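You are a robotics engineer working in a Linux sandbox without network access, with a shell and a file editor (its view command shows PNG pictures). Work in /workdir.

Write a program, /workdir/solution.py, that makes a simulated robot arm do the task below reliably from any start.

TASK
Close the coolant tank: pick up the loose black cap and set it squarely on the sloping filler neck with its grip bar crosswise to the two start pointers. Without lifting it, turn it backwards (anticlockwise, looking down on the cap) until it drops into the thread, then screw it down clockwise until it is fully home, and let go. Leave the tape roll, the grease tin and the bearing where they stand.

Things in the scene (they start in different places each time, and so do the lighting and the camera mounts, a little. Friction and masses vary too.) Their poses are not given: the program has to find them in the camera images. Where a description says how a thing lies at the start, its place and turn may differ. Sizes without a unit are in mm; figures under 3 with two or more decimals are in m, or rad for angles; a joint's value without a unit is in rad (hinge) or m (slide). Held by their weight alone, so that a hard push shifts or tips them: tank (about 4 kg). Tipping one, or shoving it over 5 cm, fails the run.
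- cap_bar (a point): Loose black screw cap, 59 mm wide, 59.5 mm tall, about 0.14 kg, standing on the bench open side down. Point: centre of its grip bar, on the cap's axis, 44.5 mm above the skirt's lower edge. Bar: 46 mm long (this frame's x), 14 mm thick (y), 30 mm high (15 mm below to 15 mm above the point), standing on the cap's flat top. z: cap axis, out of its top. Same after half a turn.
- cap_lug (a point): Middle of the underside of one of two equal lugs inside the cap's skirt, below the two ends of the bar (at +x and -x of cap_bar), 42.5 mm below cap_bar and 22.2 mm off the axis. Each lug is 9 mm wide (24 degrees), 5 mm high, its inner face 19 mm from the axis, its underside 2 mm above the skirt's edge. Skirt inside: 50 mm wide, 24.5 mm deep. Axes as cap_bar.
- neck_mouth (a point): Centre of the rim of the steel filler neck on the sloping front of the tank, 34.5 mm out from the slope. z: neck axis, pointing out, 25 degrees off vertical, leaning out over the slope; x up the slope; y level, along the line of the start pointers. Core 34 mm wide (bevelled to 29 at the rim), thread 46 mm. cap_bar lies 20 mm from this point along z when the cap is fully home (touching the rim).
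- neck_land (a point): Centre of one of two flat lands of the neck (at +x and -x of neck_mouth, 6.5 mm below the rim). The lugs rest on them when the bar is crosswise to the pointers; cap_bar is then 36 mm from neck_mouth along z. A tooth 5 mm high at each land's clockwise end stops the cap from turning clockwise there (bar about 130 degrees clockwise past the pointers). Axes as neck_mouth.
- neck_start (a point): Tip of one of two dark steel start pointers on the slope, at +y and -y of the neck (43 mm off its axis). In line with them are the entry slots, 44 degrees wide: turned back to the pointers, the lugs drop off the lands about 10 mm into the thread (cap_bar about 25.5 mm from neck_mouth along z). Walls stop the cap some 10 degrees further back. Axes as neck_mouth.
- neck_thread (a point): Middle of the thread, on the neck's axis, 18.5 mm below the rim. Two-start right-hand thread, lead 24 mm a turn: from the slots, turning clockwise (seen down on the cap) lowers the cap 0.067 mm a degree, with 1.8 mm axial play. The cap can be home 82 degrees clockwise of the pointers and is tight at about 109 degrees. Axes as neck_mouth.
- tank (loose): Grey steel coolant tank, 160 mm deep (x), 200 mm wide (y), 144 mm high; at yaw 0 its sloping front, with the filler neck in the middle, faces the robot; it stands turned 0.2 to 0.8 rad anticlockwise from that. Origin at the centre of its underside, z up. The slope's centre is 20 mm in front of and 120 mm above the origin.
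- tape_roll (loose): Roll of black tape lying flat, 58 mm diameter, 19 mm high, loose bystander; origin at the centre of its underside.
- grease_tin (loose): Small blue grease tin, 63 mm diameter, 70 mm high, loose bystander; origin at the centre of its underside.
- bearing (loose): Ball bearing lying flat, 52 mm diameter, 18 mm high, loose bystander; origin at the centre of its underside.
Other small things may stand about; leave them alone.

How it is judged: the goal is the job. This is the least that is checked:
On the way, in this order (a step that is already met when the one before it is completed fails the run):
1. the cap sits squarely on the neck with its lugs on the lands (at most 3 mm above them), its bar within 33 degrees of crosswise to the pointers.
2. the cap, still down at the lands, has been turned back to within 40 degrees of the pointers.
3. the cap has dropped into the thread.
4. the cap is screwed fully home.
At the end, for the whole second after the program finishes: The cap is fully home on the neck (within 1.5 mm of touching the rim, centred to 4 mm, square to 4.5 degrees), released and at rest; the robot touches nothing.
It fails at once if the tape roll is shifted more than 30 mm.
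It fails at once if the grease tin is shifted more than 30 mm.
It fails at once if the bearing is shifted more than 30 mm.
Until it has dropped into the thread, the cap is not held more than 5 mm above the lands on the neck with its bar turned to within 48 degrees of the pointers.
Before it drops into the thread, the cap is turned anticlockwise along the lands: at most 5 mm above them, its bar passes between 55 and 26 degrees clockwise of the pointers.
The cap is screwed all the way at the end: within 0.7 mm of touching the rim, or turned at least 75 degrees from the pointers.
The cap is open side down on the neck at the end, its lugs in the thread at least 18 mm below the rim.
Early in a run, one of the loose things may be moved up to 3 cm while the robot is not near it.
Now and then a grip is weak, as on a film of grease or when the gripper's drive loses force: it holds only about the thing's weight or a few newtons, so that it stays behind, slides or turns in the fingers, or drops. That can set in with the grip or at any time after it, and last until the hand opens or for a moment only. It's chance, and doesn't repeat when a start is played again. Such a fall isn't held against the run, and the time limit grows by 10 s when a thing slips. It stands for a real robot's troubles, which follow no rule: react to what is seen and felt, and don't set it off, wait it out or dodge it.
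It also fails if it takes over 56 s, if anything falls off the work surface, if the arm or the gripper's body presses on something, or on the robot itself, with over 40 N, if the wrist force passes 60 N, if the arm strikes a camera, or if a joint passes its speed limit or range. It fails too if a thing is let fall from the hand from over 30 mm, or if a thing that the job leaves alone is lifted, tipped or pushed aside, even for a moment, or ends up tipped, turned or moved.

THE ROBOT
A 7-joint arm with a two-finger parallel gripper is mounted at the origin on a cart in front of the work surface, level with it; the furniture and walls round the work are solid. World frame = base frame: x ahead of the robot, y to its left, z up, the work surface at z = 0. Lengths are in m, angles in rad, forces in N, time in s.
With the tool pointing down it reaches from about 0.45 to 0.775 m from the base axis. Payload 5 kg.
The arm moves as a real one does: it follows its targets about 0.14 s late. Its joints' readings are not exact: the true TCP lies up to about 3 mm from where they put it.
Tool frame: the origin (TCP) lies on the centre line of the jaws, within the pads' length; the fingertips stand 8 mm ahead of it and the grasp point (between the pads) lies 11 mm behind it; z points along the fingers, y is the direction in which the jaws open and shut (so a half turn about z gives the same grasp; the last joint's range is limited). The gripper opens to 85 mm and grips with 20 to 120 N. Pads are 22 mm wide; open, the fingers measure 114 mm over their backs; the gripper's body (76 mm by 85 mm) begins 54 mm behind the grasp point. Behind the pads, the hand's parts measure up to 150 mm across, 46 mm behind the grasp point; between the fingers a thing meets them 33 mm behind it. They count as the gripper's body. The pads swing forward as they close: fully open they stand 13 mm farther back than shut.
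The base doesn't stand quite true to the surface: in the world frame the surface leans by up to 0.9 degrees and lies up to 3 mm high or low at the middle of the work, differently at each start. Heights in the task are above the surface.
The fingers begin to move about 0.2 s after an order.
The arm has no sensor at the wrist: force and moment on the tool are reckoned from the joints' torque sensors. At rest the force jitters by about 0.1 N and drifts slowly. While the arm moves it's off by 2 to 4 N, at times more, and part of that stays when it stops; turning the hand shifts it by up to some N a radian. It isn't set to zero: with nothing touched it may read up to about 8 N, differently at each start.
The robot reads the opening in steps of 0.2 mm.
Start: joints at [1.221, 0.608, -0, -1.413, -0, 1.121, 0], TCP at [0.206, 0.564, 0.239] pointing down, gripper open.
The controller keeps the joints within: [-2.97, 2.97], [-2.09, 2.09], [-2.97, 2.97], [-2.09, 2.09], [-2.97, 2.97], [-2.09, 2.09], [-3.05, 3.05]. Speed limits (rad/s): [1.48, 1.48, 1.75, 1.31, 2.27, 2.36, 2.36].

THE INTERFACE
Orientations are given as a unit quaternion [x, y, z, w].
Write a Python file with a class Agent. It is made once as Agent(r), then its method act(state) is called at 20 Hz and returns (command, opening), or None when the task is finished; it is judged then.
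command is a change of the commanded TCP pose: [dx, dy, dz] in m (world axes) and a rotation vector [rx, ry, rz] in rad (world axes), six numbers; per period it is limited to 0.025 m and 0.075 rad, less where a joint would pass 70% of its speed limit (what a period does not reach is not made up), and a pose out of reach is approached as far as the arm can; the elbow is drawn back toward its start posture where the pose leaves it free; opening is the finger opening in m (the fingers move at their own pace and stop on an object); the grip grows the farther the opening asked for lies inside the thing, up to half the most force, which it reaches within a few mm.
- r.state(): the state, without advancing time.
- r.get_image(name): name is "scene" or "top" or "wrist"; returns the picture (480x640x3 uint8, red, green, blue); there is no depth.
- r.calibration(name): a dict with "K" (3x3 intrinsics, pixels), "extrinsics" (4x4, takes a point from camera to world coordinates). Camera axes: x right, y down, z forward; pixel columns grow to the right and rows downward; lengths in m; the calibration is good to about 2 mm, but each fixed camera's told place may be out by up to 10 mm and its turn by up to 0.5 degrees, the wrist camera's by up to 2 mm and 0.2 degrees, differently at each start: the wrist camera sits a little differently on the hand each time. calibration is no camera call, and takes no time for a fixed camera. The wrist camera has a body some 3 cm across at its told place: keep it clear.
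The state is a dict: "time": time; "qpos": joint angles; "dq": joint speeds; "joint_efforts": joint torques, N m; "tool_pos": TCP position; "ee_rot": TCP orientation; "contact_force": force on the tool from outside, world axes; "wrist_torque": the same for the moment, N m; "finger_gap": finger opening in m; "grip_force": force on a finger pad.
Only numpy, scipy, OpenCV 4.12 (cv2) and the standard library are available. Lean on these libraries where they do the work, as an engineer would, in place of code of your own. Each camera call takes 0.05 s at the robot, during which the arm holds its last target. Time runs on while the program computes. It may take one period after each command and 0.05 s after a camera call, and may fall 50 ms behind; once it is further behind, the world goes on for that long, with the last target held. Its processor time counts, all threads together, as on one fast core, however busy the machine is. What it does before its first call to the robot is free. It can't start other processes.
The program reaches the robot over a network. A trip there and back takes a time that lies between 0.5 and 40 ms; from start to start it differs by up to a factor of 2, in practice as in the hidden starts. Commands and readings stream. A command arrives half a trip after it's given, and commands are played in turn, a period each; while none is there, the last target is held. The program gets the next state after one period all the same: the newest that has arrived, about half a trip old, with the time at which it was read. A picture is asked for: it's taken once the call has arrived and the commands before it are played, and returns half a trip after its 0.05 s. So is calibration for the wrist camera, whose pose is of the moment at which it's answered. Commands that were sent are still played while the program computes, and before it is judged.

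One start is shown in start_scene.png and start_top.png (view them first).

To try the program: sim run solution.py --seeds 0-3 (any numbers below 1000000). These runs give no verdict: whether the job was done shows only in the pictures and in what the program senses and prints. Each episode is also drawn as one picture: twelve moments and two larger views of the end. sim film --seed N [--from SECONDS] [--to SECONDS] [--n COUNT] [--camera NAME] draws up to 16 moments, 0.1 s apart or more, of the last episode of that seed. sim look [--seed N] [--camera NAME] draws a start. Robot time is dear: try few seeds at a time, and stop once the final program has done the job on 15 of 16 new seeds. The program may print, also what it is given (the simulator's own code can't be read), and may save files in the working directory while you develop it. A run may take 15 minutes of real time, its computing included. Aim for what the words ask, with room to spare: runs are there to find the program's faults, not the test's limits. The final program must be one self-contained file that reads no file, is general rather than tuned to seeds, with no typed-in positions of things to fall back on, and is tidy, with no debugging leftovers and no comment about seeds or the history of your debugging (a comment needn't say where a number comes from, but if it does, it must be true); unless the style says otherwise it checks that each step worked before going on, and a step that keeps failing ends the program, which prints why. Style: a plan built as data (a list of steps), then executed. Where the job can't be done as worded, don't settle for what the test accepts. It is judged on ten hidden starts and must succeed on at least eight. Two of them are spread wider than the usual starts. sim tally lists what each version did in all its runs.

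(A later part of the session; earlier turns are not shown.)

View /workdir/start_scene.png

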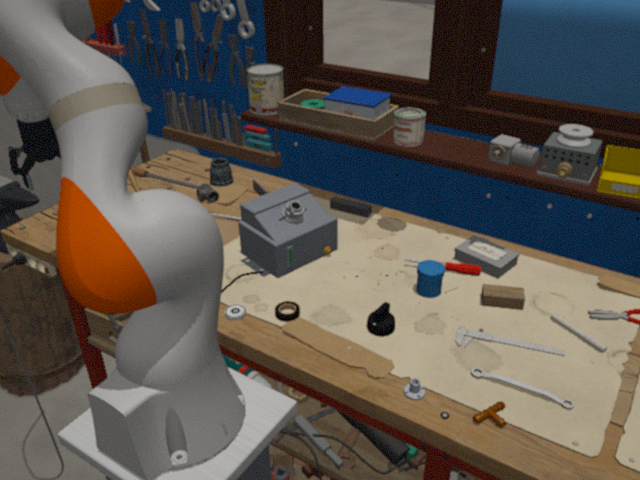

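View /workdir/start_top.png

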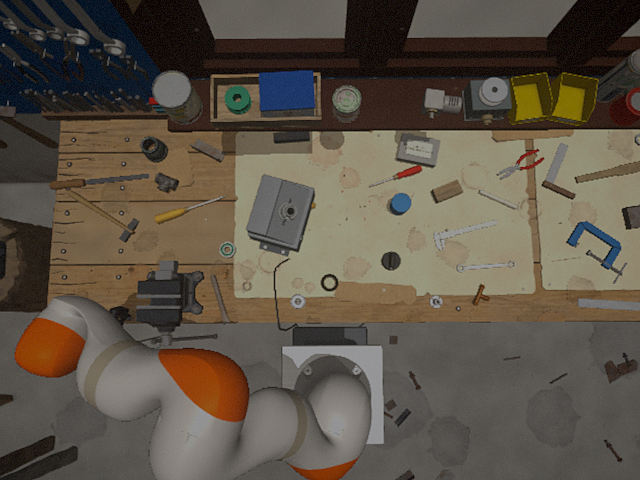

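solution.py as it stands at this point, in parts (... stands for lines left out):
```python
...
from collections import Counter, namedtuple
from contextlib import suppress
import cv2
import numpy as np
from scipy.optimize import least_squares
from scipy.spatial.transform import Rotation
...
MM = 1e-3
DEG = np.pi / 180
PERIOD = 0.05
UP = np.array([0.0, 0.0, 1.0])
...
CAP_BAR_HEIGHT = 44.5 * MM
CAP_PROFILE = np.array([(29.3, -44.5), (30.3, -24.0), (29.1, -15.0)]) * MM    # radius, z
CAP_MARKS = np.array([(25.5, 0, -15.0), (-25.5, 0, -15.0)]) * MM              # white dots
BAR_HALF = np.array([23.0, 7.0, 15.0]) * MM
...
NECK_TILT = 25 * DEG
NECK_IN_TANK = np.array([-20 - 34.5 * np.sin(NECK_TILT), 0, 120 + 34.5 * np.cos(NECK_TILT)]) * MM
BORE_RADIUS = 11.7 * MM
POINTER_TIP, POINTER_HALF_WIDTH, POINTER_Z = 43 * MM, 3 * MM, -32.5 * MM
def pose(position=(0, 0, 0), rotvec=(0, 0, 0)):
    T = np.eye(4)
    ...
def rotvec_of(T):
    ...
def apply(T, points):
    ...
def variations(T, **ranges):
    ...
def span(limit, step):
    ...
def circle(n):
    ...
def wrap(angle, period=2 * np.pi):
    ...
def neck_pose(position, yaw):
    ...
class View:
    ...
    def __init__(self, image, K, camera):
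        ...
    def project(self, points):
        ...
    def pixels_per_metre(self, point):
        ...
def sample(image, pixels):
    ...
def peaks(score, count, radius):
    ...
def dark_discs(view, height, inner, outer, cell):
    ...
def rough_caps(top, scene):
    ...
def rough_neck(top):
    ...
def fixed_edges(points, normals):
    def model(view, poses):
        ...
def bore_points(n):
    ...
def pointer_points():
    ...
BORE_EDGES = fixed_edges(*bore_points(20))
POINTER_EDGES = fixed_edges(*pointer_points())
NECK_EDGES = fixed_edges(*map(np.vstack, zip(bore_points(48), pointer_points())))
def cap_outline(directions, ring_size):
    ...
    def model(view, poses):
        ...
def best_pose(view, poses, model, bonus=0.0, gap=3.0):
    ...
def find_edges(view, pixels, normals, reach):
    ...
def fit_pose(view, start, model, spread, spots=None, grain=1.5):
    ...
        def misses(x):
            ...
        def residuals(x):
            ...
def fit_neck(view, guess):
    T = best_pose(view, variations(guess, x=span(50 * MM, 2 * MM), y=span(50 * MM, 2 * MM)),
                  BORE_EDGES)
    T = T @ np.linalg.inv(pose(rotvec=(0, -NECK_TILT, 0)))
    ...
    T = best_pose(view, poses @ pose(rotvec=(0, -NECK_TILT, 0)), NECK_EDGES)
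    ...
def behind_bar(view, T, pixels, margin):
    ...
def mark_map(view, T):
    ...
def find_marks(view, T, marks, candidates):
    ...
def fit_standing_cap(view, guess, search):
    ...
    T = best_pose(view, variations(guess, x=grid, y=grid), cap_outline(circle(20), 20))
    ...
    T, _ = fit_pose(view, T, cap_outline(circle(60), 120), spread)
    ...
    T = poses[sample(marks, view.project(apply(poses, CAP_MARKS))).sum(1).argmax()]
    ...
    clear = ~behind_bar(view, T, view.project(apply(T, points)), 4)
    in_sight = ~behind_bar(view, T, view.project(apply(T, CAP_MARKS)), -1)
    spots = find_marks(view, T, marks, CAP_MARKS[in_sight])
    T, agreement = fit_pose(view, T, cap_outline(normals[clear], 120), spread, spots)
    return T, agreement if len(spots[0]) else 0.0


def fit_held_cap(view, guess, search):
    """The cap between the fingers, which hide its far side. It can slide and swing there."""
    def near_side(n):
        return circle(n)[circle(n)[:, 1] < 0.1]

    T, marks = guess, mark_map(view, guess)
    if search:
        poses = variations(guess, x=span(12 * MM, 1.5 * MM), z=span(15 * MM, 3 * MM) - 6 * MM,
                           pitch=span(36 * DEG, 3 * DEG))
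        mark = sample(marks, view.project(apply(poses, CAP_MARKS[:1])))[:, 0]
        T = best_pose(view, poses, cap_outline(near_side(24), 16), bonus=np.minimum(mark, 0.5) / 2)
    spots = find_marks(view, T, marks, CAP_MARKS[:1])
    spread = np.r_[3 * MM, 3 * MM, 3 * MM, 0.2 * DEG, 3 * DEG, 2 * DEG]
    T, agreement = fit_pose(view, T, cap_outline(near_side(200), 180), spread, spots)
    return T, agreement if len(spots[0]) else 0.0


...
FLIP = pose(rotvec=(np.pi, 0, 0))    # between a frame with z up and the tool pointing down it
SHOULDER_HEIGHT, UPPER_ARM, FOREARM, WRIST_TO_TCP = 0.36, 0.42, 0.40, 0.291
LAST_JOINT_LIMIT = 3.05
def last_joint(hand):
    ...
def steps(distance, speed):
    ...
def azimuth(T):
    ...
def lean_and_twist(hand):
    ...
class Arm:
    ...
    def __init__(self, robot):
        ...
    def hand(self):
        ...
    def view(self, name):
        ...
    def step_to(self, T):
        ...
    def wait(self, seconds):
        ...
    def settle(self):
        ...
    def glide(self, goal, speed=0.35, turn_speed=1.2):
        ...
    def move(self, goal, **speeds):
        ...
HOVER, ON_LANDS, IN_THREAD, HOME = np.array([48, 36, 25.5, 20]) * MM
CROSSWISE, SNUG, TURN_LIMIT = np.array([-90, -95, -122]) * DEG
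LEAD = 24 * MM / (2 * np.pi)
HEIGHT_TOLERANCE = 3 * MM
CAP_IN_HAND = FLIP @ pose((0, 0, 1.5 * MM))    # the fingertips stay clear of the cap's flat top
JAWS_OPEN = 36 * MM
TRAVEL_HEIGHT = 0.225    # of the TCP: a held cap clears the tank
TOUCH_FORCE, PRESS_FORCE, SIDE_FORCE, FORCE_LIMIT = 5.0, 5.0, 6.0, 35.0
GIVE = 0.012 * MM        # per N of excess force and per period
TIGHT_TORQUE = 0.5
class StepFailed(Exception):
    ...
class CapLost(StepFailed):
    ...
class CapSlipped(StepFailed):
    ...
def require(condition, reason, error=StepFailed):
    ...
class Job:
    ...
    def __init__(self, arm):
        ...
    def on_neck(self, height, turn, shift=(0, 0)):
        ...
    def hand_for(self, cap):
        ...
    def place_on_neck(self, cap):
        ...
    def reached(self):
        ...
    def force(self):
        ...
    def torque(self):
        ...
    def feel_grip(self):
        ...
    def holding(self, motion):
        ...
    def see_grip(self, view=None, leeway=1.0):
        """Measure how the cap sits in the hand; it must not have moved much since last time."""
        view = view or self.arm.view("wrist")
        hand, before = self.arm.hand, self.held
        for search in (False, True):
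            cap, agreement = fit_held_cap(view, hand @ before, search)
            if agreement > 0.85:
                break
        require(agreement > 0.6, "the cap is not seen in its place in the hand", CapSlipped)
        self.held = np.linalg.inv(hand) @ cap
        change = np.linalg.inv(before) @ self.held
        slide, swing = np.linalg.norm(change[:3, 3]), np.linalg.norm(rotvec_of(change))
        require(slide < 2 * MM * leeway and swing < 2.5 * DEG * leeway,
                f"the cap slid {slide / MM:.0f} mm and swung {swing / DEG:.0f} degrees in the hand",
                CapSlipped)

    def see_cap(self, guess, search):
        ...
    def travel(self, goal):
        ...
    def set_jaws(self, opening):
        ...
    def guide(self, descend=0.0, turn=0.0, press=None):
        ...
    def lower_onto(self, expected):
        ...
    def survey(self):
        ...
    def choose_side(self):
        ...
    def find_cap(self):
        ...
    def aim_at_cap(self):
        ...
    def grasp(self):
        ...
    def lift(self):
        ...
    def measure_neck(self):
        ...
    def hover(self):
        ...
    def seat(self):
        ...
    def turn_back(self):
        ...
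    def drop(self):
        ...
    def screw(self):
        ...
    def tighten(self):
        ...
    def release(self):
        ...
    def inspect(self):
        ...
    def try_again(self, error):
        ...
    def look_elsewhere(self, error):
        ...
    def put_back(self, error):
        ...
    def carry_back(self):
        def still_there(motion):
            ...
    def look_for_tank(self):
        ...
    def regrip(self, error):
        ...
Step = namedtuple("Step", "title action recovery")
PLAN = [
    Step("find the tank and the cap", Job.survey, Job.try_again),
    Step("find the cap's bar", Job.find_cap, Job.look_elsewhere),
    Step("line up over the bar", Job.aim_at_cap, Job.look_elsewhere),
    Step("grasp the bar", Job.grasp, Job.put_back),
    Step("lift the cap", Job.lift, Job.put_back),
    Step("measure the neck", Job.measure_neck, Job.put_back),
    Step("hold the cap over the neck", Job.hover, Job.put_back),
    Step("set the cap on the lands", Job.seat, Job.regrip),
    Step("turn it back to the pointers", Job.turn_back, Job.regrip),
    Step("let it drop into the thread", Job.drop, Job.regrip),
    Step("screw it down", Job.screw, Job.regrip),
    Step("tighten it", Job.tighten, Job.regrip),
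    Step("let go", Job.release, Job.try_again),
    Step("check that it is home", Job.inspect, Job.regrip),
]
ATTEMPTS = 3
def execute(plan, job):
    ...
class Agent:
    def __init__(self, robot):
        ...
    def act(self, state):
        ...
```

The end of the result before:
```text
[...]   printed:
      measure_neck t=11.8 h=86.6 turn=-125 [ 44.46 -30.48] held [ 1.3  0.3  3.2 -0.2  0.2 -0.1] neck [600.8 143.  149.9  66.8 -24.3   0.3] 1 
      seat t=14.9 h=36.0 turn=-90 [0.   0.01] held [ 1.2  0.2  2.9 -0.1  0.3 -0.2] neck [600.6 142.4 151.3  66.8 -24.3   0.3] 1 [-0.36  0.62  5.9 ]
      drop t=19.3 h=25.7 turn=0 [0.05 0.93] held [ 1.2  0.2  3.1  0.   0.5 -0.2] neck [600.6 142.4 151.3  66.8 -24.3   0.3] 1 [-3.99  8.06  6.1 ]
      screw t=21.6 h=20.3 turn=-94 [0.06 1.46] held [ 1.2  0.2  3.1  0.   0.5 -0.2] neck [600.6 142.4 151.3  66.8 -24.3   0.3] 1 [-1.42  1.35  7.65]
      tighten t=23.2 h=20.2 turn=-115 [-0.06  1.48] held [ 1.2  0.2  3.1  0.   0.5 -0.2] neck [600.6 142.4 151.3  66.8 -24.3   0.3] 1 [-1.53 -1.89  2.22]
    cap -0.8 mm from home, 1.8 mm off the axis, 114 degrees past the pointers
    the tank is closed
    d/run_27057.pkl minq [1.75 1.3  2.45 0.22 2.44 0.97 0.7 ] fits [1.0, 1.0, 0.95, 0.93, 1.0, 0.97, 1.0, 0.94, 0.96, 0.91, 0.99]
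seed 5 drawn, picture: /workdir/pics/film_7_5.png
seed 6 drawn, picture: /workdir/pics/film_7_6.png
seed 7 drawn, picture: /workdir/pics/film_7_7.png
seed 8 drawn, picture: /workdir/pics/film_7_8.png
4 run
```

```bash
cd /workdir; cat > show.py <<'E'
import sys,pickle,viz
import solution as S
from solution import *
np.set_printoptions(precision=2,suppress=True,linewidth=190)
R=pickle.load(open('d/run_%s.pkl'%sys.argv[1],'rb'));t0,t1=map(float,sys.argv[2:4]);k=int(sys.argv[4]) if len(sys.argv)>4 else 1
def eul(T): return np.r_[T[:3,3]*1e3,Rotation.from_matrix(T[:3,:3]).as_euler('ZYX',degrees=True)].round(1)
for tag,st,T,N,held,ff in R['log'][::k]:
    if t0<=st['time']<=t1:
        H=pose(st['tool_pos'],Rotation.from_quat(st['ee_rot']).as_rotvec());Ni=np.linalg.inv(N)
        print(tag,'%.2f'%st['time'],'cmd %.2f'%((Ni@T@held)[2,3]*1e3),eul(Ni@H@held)[:4],N[:3,:3].T@(st['contact_force']-(0 if ff is None else ff)),N[:3,:3].T@st['wrist_torque'],'%.1f %.0f'%(st['finger_gap']*1e3,st['grip_force']))
I=[]
for i,s in enumerate(R['shots']):
    if t0<=s[5]<=t1:
        im=(255*(s[1][...,::-1]/255.)**.6).astype('u1').copy();v=View(*s[1:4])
        for n,idx,a,T,q in R['fits']:
            if idx==i:
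                print(i,s[0],n,eul(T if n!='fit_held_cap' else np.linalg.inv(s[4]@FLIP)@T),round(q,2))
                P=NECK_EDGES(v,T)[0] if n=='fit_neck' else np.vstack([cap_outline(circle(40),120)(v,T)[0],CAP_MARKS])
                for p in v.project(apply(T,P)): cv2.circle(im,tuple(p.round().astype(int)),1,(0,0,255),-1)
        cv2.putText(im,'%d %s %.1f'%(i,s[0],s[5]),(5,20),0,.7,(0,255,0),2);I.append(im)
if I: viz.sheet(I,'d/m1.png',min(3,len(I)))
E
python3 show.py 69303 18.2 21.5; cp d/m1.png d/m2.png;  python3 show.py 63432 5 24 4
```

View /workdir/d/m2.png

```text
drop 18.22 cmd 26.07 [  0.1   0.2  26.5 -90. ] [-2.2  -3.32  0.9 ] [-0.49  1.23 -0.5 ] 12.9 59
drop 18.27 cmd 25.92 [  0.1   0.2  26.3 -90. ] [-1.69 -3.61  0.69] [-0.5   1.19 -0.5 ] 12.9 58
drop 18.32 cmd 25.77 [  0.1   0.2  26.1 -90. ] [-1.59 -3.59  0.77] [-0.5   1.19 -0.48] 12.9 58
drop 18.37 cmd 25.62 [  0.1   0.2  26.  -90. ] [-1.8  -3.49  1.11] [-0.5   1.18 -0.49] 12.9 58
drop 18.42 cmd 25.47 [  0.1   0.2  25.8 -90. ] [-1.97 -3.77  1.97] [-0.54  1.18 -0.51] 12.9 59
drop 18.47 cmd 25.32 [  0.1   0.2  25.7 -90. ] [-1.93 -3.66  3.35] [-0.52  1.2  -0.52] 12.9 59
drop 18.52 cmd 25.17 [  0.2   0.1  25.6 -90. ] [-2.13 -3.24  5.32] [-0.4   1.27 -0.52] 12.9 59
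drop 18.57 cmd 25.60 [  0.2   0.1  25.5 -90. ] [-2.52 -3.12  8.31] [-0.38  1.32 -0.54] 12.9 59
drop 18.62 cmd 25.60 [  0.2   0.1  25.5 -90. ] [-2.6  -3.05  7.83] [-0.37  1.34 -0.54] 12.9 60
drop 18.67 cmd 25.60 [  0.2   0.1  25.6 -90. ] [-2.55 -3.14  6.41] [-0.39  1.32 -0.54] 12.9 59
drop 18.72 cmd 25.60 [  0.2   0.1  25.6 -90. ] [-2.44 -3.07  5.64] [-0.39  1.3  -0.53] 12.9 59
screw 18.82 cmd 25.66 [  0.1   0.2  25.7 -89.8] [-2.53 -3.54  4.54] [-0.48  1.33 -0.53] 12.9 59
screw 18.88 cmd 25.65 [  0.2   0.2  25.7 -89.8] [-2.15 -3.76  2.69] [-0.52  1.25 -0.54] 13.1 46
screw 18.93 cmd 25.59 [  0.1   0.2  25.7 -89.9] [-2.57 -3.67  2.91] [-0.54  1.26 -0.54] 13.7 14
Rregrip 18.98 cmd 25.66 [  0.1   0.2  25.6 -90. ] [-3.12 -4.1   2.26] [-0.58  1.36 -0.59] 13.7 12
Rregrip 19.02 cmd 25.66 [  0.1   0.2  25.6 -90.1] [-3.24 -4.32  2.01] [-0.57  1.38 -0.59] 13.7 11
Rregrip 19.07 cmd 25.66 [  0.1   0.2  25.6 -90. ] [-3.12 -4.44  1.72] [-0.61  1.35 -0.61] 13.7 11
Rregrip 19.12 cmd 25.66 [  0.1   0.2  25.7 -90. ] [-3.24 -4.96  1.43] [-0.65  1.38 -0.62] 13.7 11
Rregrip 19.18 cmd 25.66 [  0.1   0.2  25.7 -89.9] [-3.23 -4.77  1.18] [-0.63  1.39 -0.64] 13.7 11
Rregrip 19.23 cmd 25.66 [  0.1   0.2  25.7 -89.9] [-2.74 -4.91  0.78] [-0.61  1.32 -0.62] 18.5 0
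Rregrip 19.27 cmd 25.66 [  0.1   0.2  25.7 -89.9] [-2.59 -4.62  0.82] [-0.56  1.29 -0.6 ] 25.9 0
Rregrip 19.32 cmd 25.66 [  0.1   0.2  25.7 -89.9] [-2.46 -4.62  0.7 ] [-0.57  1.29 -0.6 ] 33.4 0
Rregrip 19.38 cmd 25.66 [  0.1   0.2  25.7 -89.9] [-2.43 -4.54  0.68] [-0.55  1.27 -0.59] 35.9 0
Rregrip 19.43 cmd 25.66 [  0.1   0.2  25.7 -89.9] [-2.57 -4.57  0.51] [-0.56  1.28 -0.6 ] 36.1 0
Rregrip 19.48 cmd 25.91 [  0.1   0.2  25.7 -89.9] [-2.43 -4.65  0.47] [-0.55  1.29 -0.6 ] 36.1 0
Rregrip 19.52 cmd 27.03 [  0.1   0.3  25.7 -89.9] [-2.63 -4.47 -0.02] [-0.53  1.29 -0.58] 36.1 0
Rregrip 19.57 cmd 29.60 [  0.1   0.3  26.  -89.9] [-2.42 -4.02 -0.08] [-0.48  1.28 -0.57] 36.1 0
Rregrip 19.62 cmd 33.90 [  0.1   0.3  27.  -89.9] [-2.71 -2.93 -0.61] [-0.34  1.32 -0.52] 36.1 0
Rregrip 19.68 cmd 39.66 [  0.1   0.4  29.  -89.9] [-1.54 -2.32 -0.07] [-0.35  1.16 -0.46] 36.1 0
Rregrip 19.73 cmd 46.29 [  0.    0.4  32.4 -89.9] [-1.02 -3.3  -0.99] [-0.39  1.15 -0.46] 36.1 0
Rregrip 19.77 cmd 53.16 [  0.    0.5  37.  -89.9] [-1.47 -4.03 -0.6 ] [-0.49  1.17 -0.51] 36.1 0
Rregrip 19.82 cmd 60.03 [  0.    0.5  42.6 -89.9] [-1.99 -4.15 -1.13] [-0.46  1.29 -0.54] 36.1 0
Rregrip 19.88 cmd 66.66 [  0.1   0.6  48.8 -89.9] [-1.24 -4.15  0.81] [-0.53  1.13 -0.52] 36.1 0
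Rregrip 19.93 cmd 72.42 [  0.1   0.6  55.3 -89.9] [-2.01 -3.74  1.21] [-0.49  1.2  -0.54] 36.1 0
Rregrip 19.98 cmd 76.72 [  0.1   0.7  61.7 -89.9] [-0.74 -4.27  1.56] [-0.55  1.04 -0.48] 36.1 0
Rregrip 20.02 cmd 79.29 [  0.1   0.7  67.5 -89.9] [-1.61 -4.66  2.4 ] [-0.62  1.13 -0.56] 36.1 0
Rregrip 20.07 cmd 80.40 [  0.1   0.8  72.4 -89.9] [ 0.17 -5.1   2.41] [-0.63  0.96 -0.49] 36.1 0
Rregrip 20.12 cmd 80.66 [  0.1   0.8  75.9 -89.9] [-1.57 -4.04  1.61] [-0.49  1.18 -0.52] 36.1 0
Rregrip 20.18 cmd 80.66 [  0.1   0.8  78.1 -89.9] [-0.52 -4.52  2.19] [-0.58  1.03 -0.5 ] 36.1 0
Rregrip 20.23 cmd 80.66 [  0.1   1.   79.4 -89.9] [ 0.63 -4.1   0.95] [-0.5   0.94 -0.43] 36.1 0
Rregrip 20.27 cmd 80.66 [  0.1   1.   80.  -89.9] [ 0.15 -4.82  0.12] [-0.54  1.01 -0.47] 36.1 0
Rregrip 20.32 cmd 80.66 [  0.    1.   80.3 -89.9] [-0.2  -4.62 -0.45] [-0.49  1.07 -0.49] 36.1 0
Rregrip 20.38 cmd 80.66 [  0.    1.   80.5 -89.9] [-0.6  -4.7  -0.18] [-0.51  1.11 -0.51] 36.1 0
Rregrip 20.43 cmd 80.66 [  0.    1.   80.6 -89.9] [-0.39 -4.6   0.04] [-0.52  1.06 -0.5 ] 36.1 0
Rregrip 20.53 cmd 80.60 [  0.    1.1  80.6 -89.9] [-0.26 -4.61  0.19] [-0.53  1.04 -0.48] 36.1 0
Rregrip 20.58 cmd 80.34 [  0.    1.1  80.6 -89.9] [-0.44 -4.67  0.3 ] [-0.54  1.05 -0.49] 36.1 0
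Rregrip 20.63 cmd 79.69 [  0.2   1.3  80.6 -89.8] [-0.61 -5.09  0.27] [-0.57  1.06 -0.49] 36.1 0
Rregrip 20.68 cmd 78.47 [  0.7   2.1  80.3 -89.6] [-1.73 -5.4   1.36] [-0.61  1.14 -0.51] 36.1 0
Rregrip 20.73 cmd 76.62 [  1.9   4.   79.8 -89.2] [-3.17 -5.98  3.2 ] [-0.73  1.17 -0.57] 36.1 0
Rregrip 20.78 cmd 74.17 [  4.2   7.4  78.8 -88.4] [-1.78 -5.03  1.63] [-0.52  1.09 -0.43] 36.1 0
Rregrip 20.83 cmd 71.27 [  7.6  12.9  77.3 -87.1] [-1.86 -5.86  1.26] [-0.59  1.12 -0.47] 36.1 0
Rregrip 20.88 cmd 68.14 [ 12.4  20.5  75.2 -85.4] [-1.79 -7.58  1.21] [-0.8   1.1  -0.55] 36.1 0
Rregrip 20.93 cmd 64.99 [ 18.3  30.3  72.7 -83.2] [-1.89 -5.83  2.14] [-0.66  1.08 -0.49] 36.1 0
Rregrip 20.98 cmd 61.96 [ 24.9  41.9  69.9 -80.7] [-0.76 -5.16  1.77] [-0.59  0.97 -0.43] 36.1 0
Rregrip 21.03 cmd 59.11 [ 32.   54.8  66.9 -77.9] [-3.24 -4.79  0.53] [-0.52  1.34 -0.54] 36.1 0
Rregrip 21.08 cmd 56.42 [ 39.1  68.7  63.9 -74.9] [-0.55 -3.42  1.42] [-0.41  0.99 -0.37] 36.1 0
Rregrip 21.13 cmd 53.91 [ 46.   83.1  61.  -71.9] [ 0.05 -4.94  2.2 ] [-0.65  0.87 -0.41] 36.1 0
Rregrip 21.18 cmd 51.58 [ 52.6  97.8  58.2 -68.9] [ 1.49 -6.15  1.68] [-0.77  0.7  -0.42] 36.1 0
Rregrip 21.23 cmd 49.43 [ 59.  112.9  55.6 -65.8] [-0.58 -4.17  0.67] [-0.49  1.   -0.36] 36.1 0
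Rregrip 21.28 cmd 47.47 [ 64.9 128.1  53.2 -62.8] [ 1.24 -4.98  1.77] [-0.6   0.71 -0.34] 36.1 0
Rregrip 21.33 cmd 45.68 [ 70.5 143.6  50.9 -59.7] [ 0.59 -4.99  0.69] [-0.58  0.83 -0.35] 36.1 0
Rregrip 21.38 cmd 44.09 [ 75.7 159.3  48.8 -56.7] [ 1.14 -5.42  2.92] [-0.68  0.66 -0.32] 36.1 0
Rregrip 21.43 cmd 42.68 [ 80.5 175.   46.9 -53.6] [ 2.19 -4.54  0.74] [-0.52  0.62 -0.26] 36.1 0
Rregrip 21.48 cmd 41.46 [ 84.9 190.9  45.1 -50.6] [ 0.65 -4.41  1.  ] [-0.52  0.8  -0.26] 36.1 0
9 drop fit_held_cap [ 0.6  0.1  2.7 -0.2  0.8 -0.2] 0.96
10 Rregrip fit_standing_cap [591.8 137.5 178.2 -62.8   9.8  23.4] 0.46
grasp 5.12 cmd 124.97 [-435.8 -237.9  137.7  -60.6] [-0.36 -6.04  0.55] [-1.87  0.19  0.45] 36.1 0
grasp 5.32 cmd 104.57 [-444.4 -237.8  118.4  -61. ] [-1.51 -7.68 -0.47] [-2.5   0.46  0.71] 36.1 0
grasp 5.52 cmd 90.77 [-452.9 -237.6   99.5  -61.3] [-2.6  -7.75 -0.18] [-2.3   0.75  0.85] 36.1 0
grasp 5.72 cmd 89.10 [-457.  -237.4   90.3  -61.4] [-2.16 -8.48 -0.26] [-2.65  0.62  0.83] 36.1 0
grasp 5.92 cmd 89.10 [-457.5 -237.5   89.2  -61.4] [-1.89 -7.81  0.65] [-2.31  0.63  0.77] 36.1 0
grasp 6.12 cmd 89.10 [-457.6 -237.5   89.1  -61.4] [-1.59 -7.85  0.46] [-2.35  0.52  0.7 ] 36.1 0
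grasp 6.32 cmd 89.10 [-457.5 -237.6   89.2  -61.4] [ 1.96 -6.03  7.98] [-1.91  0.24  0.56] 12.9 59
lift 6.52 cmd 94.01 [-457.3 -237.5   89.6  -61.4] [-1.53 -7.84 -1.3 ] [-2.3   0.21  0.52] 12.9 58
lift 6.72 cmd 102.70 [-453.3 -237.5   98.3  -61.4] [-2.19 -8.18 -0.66] [-2.55  0.57  0.77] 12.9 58
lift 6.92 cmd 102.70 [-451.4 -237.5  102.4  -61.4] [-2.66 -7.04 -1.64] [-2.28  0.64  0.77] 12.9 58
measure_neck 7.18 cmd 106.70 [-449.8 -237.7  103.8  -62.1] [-3.35 -6.63 -2.49] [-2.21  0.75  0.83] 12.9 58
measure_neck 7.38 cmd 148.87 [-443.1 -237.4  118.3  -62.1] [-3.73 -8.08 -4.86] [-2.73  0.57  0.81] 12.9 58
measure_neck 7.58 cmd 206.09 [-419.6 -238.1  168.4  -62.1] [-3.09 -7.39 -2.08] [-2.48  0.75  0.87] 12.9 58
measure_neck 7.78 cmd 224.12 [-398.5 -238.3  213.6  -62.1] [-1.24 -5.01  0.17] [-1.71  0.55  0.62] 12.9 58
measure_neck 7.98 cmd 221.75 [-393.  -237.8  223.   -62.2] [-2.81 -6.1  -1.51] [-2.05  0.5   0.62] 12.9 58
measure_neck 8.18 cmd 209.64 [-376.2 -236.9  218.1  -64.8] [-4.2  -7.57  0.51] [-2.08  0.83  0.67] 12.9 58
measure_neck 8.38 cmd 193.34 [-334.9 -232.5  204.2  -70.9] [-4.24 -7.46 -2.31] [-2.53  1.21  0.67] 12.9 58
measure_neck 8.58 cmd 177.29 [-287.1 -222.9  188.1  -78.2] [-3.59 -7.28 -1.27] [-2.33  1.19  0.29] 12.9 58
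measure_neck 8.78 cmd 161.75 [-239.5 -208.4  172.2  -85.8] [-4.69 -8.16  0.09] [-2.5   1.53  0.1 ] 12.9 58
measure_neck 8.98 cmd 146.91 [-193.2 -189.   156.9  -93.6] [-3.84 -8.79  0.18] [-2.75  1.23 -0.38] 12.9 58
measure_neck 9.18 cmd 132.96 [-148.5 -165.   142.3 -101.6] [-3.93 -9.32  0.7 ] [-2.93  1.23 -0.77] 12.9 58
measure_neck 9.38 cmd 120.08 [-105.9 -136.5  128.6 -109.7] [-4.45 -7.87 -0.05] [-2.54  1.53 -0.85] 12.9 58
measure_neck 9.58 cmd 108.44 [ -65.8 -103.8  116.1 -117.9] [-4.44 -7.18  0.8 ] [-2.29  1.37 -1.01] 12.9 58
measure_neck 9.78 cmd 98.22 [ -28.4  -67.   104.9 -126.1] [-5.15 -9.43 -0.36] [-2.97  1.79 -1.59] 12.9 58
measure_neck 9.98 cmd 89.72 [   5.7  -26.5   95.2 -134.3] [-7.29 -9.14 -0.39] [-2.91  2.54 -1.9 ] 12.9 58
measure_neck 10.18 cmd 85.43 [  32.9   12.1   88.  -141.5] [-7.14 -6.57  1.36] [-2.53  2.29 -1.95] 12.9 58
measure_neck 10.38 cmd 85.00 [  43.6   29.4   85.3 -144.5] [-7.47 -8.27  0.3 ] [-2.86  2.48 -2.25] 12.9 58
measure_neck 10.58 cmd 85.00 [  44.9   31.5   85.  -145. ] [-7.29 -7.61 -0.87] [-2.37  2.56 -1.92] 12.9 58
measure_neck 10.85 cmd 85.90 [  44.9   34.2   85.9 -142.3] [-6.65 -7.76 -0.1 ] [-2.48  2.26 -1.83] 12.9 58
measure_neck 11.05 cmd 85.87 [  45.    33.5   85.8 -139.3] [-6.73 -9.38  0.39] [-3.    2.18 -2.13] 12.9 58
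measure_neck 11.25 cmd 85.83 [  45.1   31.2   85.8 -129.4] [-6.42 -9.87  0.93] [-3.1   1.94 -2.06] 12.9 58
measure_neck 11.45 cmd 85.79 [  45.3   28.2   85.7 -116.4] [-6.02 -8.96  0.88] [-2.72  1.84 -1.6 ] 12.9 58
measure_neck 11.65 cmd 85.75 [  45.5   25.2   85.7 -103. ] [-5.51 -7.71  0.77] [-2.18  1.75 -1.  ] 12.9 58
measure_neck 11.85 cmd 85.71 [ 45.7  22.2  85.7 -89.7] [-5.16 -7.2  -0.36] [-2.11  1.86 -0.61] 12.9 58
measure_neck 12.05 cmd 85.66 [ 45.9  19.3  85.6 -76.3] [-5.2  -6.98 -1.21] [-2.15  2.02 -0.18] 12.9 58
measure_neck 12.25 cmd 85.62 [ 46.   16.3  85.6 -62.9] [-4.91 -7.19  1.39] [-1.7   1.68  0.15] 12.9 58
measure_neck 12.45 cmd 85.58 [ 46.1  13.4  85.5 -49.6] [-4.23 -7.2  -1.62] [-2.22  1.7   0.38] 12.9 58
measure_neck 12.65 cmd 85.54 [ 46.1  10.5  85.5 -36.2] [-3.94 -5.95  0.68] [-1.4   1.62  0.69] 12.9 58
measure_neck 12.85 cmd 85.50 [ 46.1   7.6  85.5 -22.8] [-3.79 -4.69 -0.17] [-1.21  1.62  0.86] 12.9 58
measure_neck 13.05 cmd 85.46 [46.1  4.7 85.4 -9.5] [-4.6  -3.   -0.55] [-0.79  1.91  1.04] 12.9 58
measure_neck 13.25 cmd 85.42 [46.   1.8 85.4  3.9] [-5.31 -4.32  0.02] [-1.1   2.21  1.31] 12.9 58
measure_neck 13.45 cmd 85.38 [45.9 -1.2 85.3 17.3] [-6.3  -3.11 -0.65] [-0.87  2.47  1.25] 12.9 58
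measure_neck 13.65 cmd 85.34 [45.8 -4.2 85.3 30.6] [-5.66 -2.27  0.3 ] [-0.55  2.46  0.86] 12.9 58
measure_neck 13.85 cmd 85.30 [45.6 -7.3 85.3 44. ] [-7.06 -4.13  0.72] [-1.22  2.99  1.12] 12.9 58
measure_neck 14.05 cmd 85.25 [ 45.5 -10.4  85.2  57.4] [-8.18 -3.49  0.61] [-1.07  3.34  0.65] 12.9 58
measure_neck 14.25 cmd 85.21 [ 45.3 -13.5  85.2  70.7] [-7.55 -2.41 -0.77] [-0.74  2.84  0.1 ] 12.9 58
measure_neck 14.45 cmd 85.17 [ 45.2 -16.7  85.1  84.1] [-9.   -2.04 -0.16] [-0.76  3.38 -0.44] 12.9 58
measure_neck 14.65 cmd 85.12 [ 45.1 -19.9  85.1  97.5] [-8.79 -3.26 -0.39] [-1.1   3.29 -0.65] 12.9 58
measure_neck 14.85 cmd 85.08 [ 45.  -23.1  85.1 110.8] [-8.22 -2.51  1.91] [-1.32  3.33 -0.98] 12.9 58
measure_neck 15.05 cmd 85.04 [ 44.9 -26.4  85.  124.2] [-10.19  -3.48   1.51] [-1.62  3.75 -1.56] 12.9 58
measure_neck 15.25 cmd 85.01 [ 44.9 -29.5  85.  136.8] [-8.96 -3.99  1.07] [-1.71  3.21 -1.54] 12.9 58
measure_neck 15.45 cmd 85.00 [ 44.9 -31.2  85.  143.7] [-10.2   -5.57  -0.55] [-1.82  3.57 -1.92] 12.9 58
measure_neck 15.65 cmd 85.00 [ 45.  -31.5  85.  144.9] [-10.09  -5.63  -0.32] [-1.94  3.54 -1.93] 12.9 58
hover 15.92 cmd 85.97 [ 45.3 -32.7  85.9 144.6] [-10.34  -5.23  -0.07] [-1.87  3.58 -1.97] 12.9 58
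hover 16.12 cmd 85.60 [ 45.1 -32.5  85.8 142.9] [-9.99 -5.13  0.27] [-1.87  3.5  -1.89] 12.9 58
hover 16.32 cmd 84.77 [ 43.7 -31.7  85.2 134.4] [-9.85 -5.24  0.88] [-2.    3.51 -1.65] 12.9 59
hover 16.52 cmd 83.89 [ 41.8 -30.3  84.3 121.4] [-9.73 -6.19  1.48] [-2.41  3.64 -1.22] 12.9 59
hover 16.72 cmd 83.01 [ 39.8 -29.   83.4 107.8] [-10.1   -3.69   0.09] [-1.37  3.68 -1.1 ] 12.9 59
hover 16.92 cmd 82.12 [ 37.8 -27.7  82.5  94.1] [-7.99 -4.81  0.08] [-1.67  3.09 -0.19] 12.9 59
hover 17.12 cmd 81.24 [ 35.8 -26.4  81.7  80.5] [-8.44 -2.96  2.03] [-1.2   3.61 -0.16] 12.9 59
hover 17.32 cmd 80.36 [ 33.8 -25.   80.8  66.8] [-7.72 -1.59 -0.29] [-0.54  2.97  0.01] 12.9 59
hover 17.52 cmd 79.47 [ 31.8 -23.6  80.   53.1] [-6.82 -3.65 -1.11] [-1.11  2.56  0.77] 12.9 59
hover 17.72 cmd 78.59 [ 29.8 -22.1  79.1  39.5] [-6.23 -3.71  0.44] [-1.01  2.7   1.02] 12.9 59
hover 17.92 cmd 77.71 [ 27.9 -20.7  78.2  25.8] [-4.22 -3.3   0.04] [-0.86  1.94  0.93] 12.9 59
hover 18.12 cmd 76.82 [ 25.9 -19.2  77.3  12.1] [-5.67 -3.08  0.58] [-0.67  2.45  1.15] 12.9 59
hover 18.32 cmd 75.94 [ 24.  -17.8  76.5  -1.5] [-3.62 -3.58  0.51] [-0.81  1.73  0.92] 12.9 59
hover 18.52 cmd 75.05 [ 22.1 -16.3  75.6 -15.2] [-3.7  -4.71  1.41] [-0.9   1.74  0.91] 12.9 59
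hover 18.72 cmd 74.17 [ 20.2 -14.8  74.7 -28.9] [-3.   -5.24  0.26] [-1.3   1.37  0.62] 12.9 59
hover 18.92 cmd 73.29 [ 18.4 -13.4  73.8 -42.5] [-3.51 -5.55  1.44] [-1.14  1.43  0.45] 12.9 59
hover 19.12 cmd 72.40 [ 16.6 -12.   72.9 -56.2] [-3.93 -6.19 -0.01] [-1.64  1.52  0.19] 12.9 59
hover 19.32 cmd 71.52 [ 14.7 -10.6  72.1 -69.9] [-4.41 -8.    0.35] [-2.16  1.57 -0.27] 12.9 59
hover 19.52 cmd 70.63 [ 12.9  -9.2  71.2 -83.5] [-4.95 -9.4   0.74] [-2.6   1.64 -0.81] 12.9 59
hover 19.72 cmd 69.75 [ 11.1  -7.8  70.3 -97.2] [-4.21 -9.07  0.64] [-2.6   1.36 -1.27] 12.9 59
hover 19.92 cmd 68.87 [   9.3   -6.5   69.4 -110.9] [-6.11 -9.83  0.62] [-2.9   1.91 -1.63] 12.9 59
hover 20.12 cmd 67.98 [   7.5   -5.1   68.5 -124.6] [-5.24 -8.58  0.7 ] [-2.66  1.62 -1.73] 12.9 59
hover 20.32 cmd 67.10 [   5.7   -3.8   67.6 -138.2] [-7.75 -7.6   0.31] [-2.39  2.5  -1.82] 12.9 59
hover 20.52 cmd 66.21 [   3.8   -2.6   66.8 -151.9] [-6.8  -9.33 -0.6 ] [-2.96  2.4  -2.28] 12.9 59
hover 20.72 cmd 65.39 [   1.9   -1.3   65.9 -165.5] [-10.01  -9.45   3.  ] [-3.46  2.82 -2.7 ] 12.9 59
hover 20.92 cmd 65.02 [   0.5   -0.3   65.2 -176.1] [-9.47 -7.63  1.09] [-2.76  3.01 -2.39] 12.9 59
hover 21.12 cmd 52.25 [   0.    -0.1   64.  -179.6] [-9.38 -9.06  2.73] [-3.14  3.06 -2.55] 12.9 59
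hover 21.32 cmd 48.00 [  -0.1    0.1   50.2 -180. ] [-8.59 -8.05 -0.93] [-2.7   2.88 -2.26] 12.9 59
hover 21.52 cmd 48.00 [ -0.1   0.   48.1 180. ] [-7.56 -8.1   0.4 ] [-2.74  2.54 -2.1 ] 12.9 59
seat 21.78 cmd 46.65 [  -0.1    0.    47.6 -180. ] [0.13 0.41 0.28] [-2.65  2.54 -2.06] 12.9 59
seat 21.98 cmd 44.85 [  -0.1    0.    46.  -180. ] [-0.35 -0.   -0.64] [-2.61  2.78 -2.18] 12.9 59
seat 22.18 cmd 43.05 [ -0.1   0.   44.2 180. ] [-0.54  0.51 -0.61] [-2.5   2.83 -2.15] 12.9 59
seat 22.38 cmd 41.25 [ -0.1   0.   42.4 180. ] [0.09 0.2  0.11] [-2.72  2.53 -2.09] 12.9 59
seat 22.58 cmd 39.45 [ -0.1   0.   40.6 180. ] [-1.48  1.19  0.57] [-2.47  3.   -2.24] 12.9 59
seat 22.78 cmd 37.65 [ -0.1   0.   38.8 180. ] [-2.    2.05  8.07] [-2.23  2.91 -2.  ] 12.9 60
seat 22.98 cmd 38.85 [  0.   -0.1  38.8 180. ] [-1.4   1.69  6.39] [-2.23  2.88 -2.16] 12.9 59
turn_back 23.25 cmd 36.01 [   0.1   -0.    36.1 -179.6] [-0.5   0.07  4.97] [-2.73  2.65 -2.22] 12.9 59
turn_back 23.45 cmd 36.06 [   0.1   -0.1   36.1 -176.1] [-0.85 -0.11  5.74] [-2.81  2.64 -2.19] 12.9 59
turn_back 23.65 cmd 36.05 [   0.1   -0.1   36.1 -167.5] [-1.34 -1.93  5.39] [-3.34  2.72 -2.55] 12.9 59
turn_back 23.85 cmd 36.08 [   0.1   -0.1   36.1 -157.3] [-1.74 -2.18  4.11] [-3.23  2.95 -2.6 ] 12.9 59
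4 lift fit_held_cap [ 0.6  0.6  3.  -0.5  0.5 -0. ] 0.95
5 measure_neck fit_held_cap [ 0.6  0.5  3.2 -0.3  0.3 -0. ] 0.96
5 measure_neck fit_neck [546.  203.5 150.6  49.2 -25.    0.1] 0.95
6 measure_neck fit_held_cap [ 0.8  0.7  3.6 -0.5  0.2 -0. ] 0.97
6 measure_neck fit_neck [544.6 204.  149.6  49.6 -24.7   0.3] 1.0
7 hover fit_held_cap [-0.4 -0.   3.6 -0.5  0.3 -0. ] 0.96
8 seat fit_held_cap [-0.5 -0.1  3.4 -0.4  0.5 -0.1] 0.95
```

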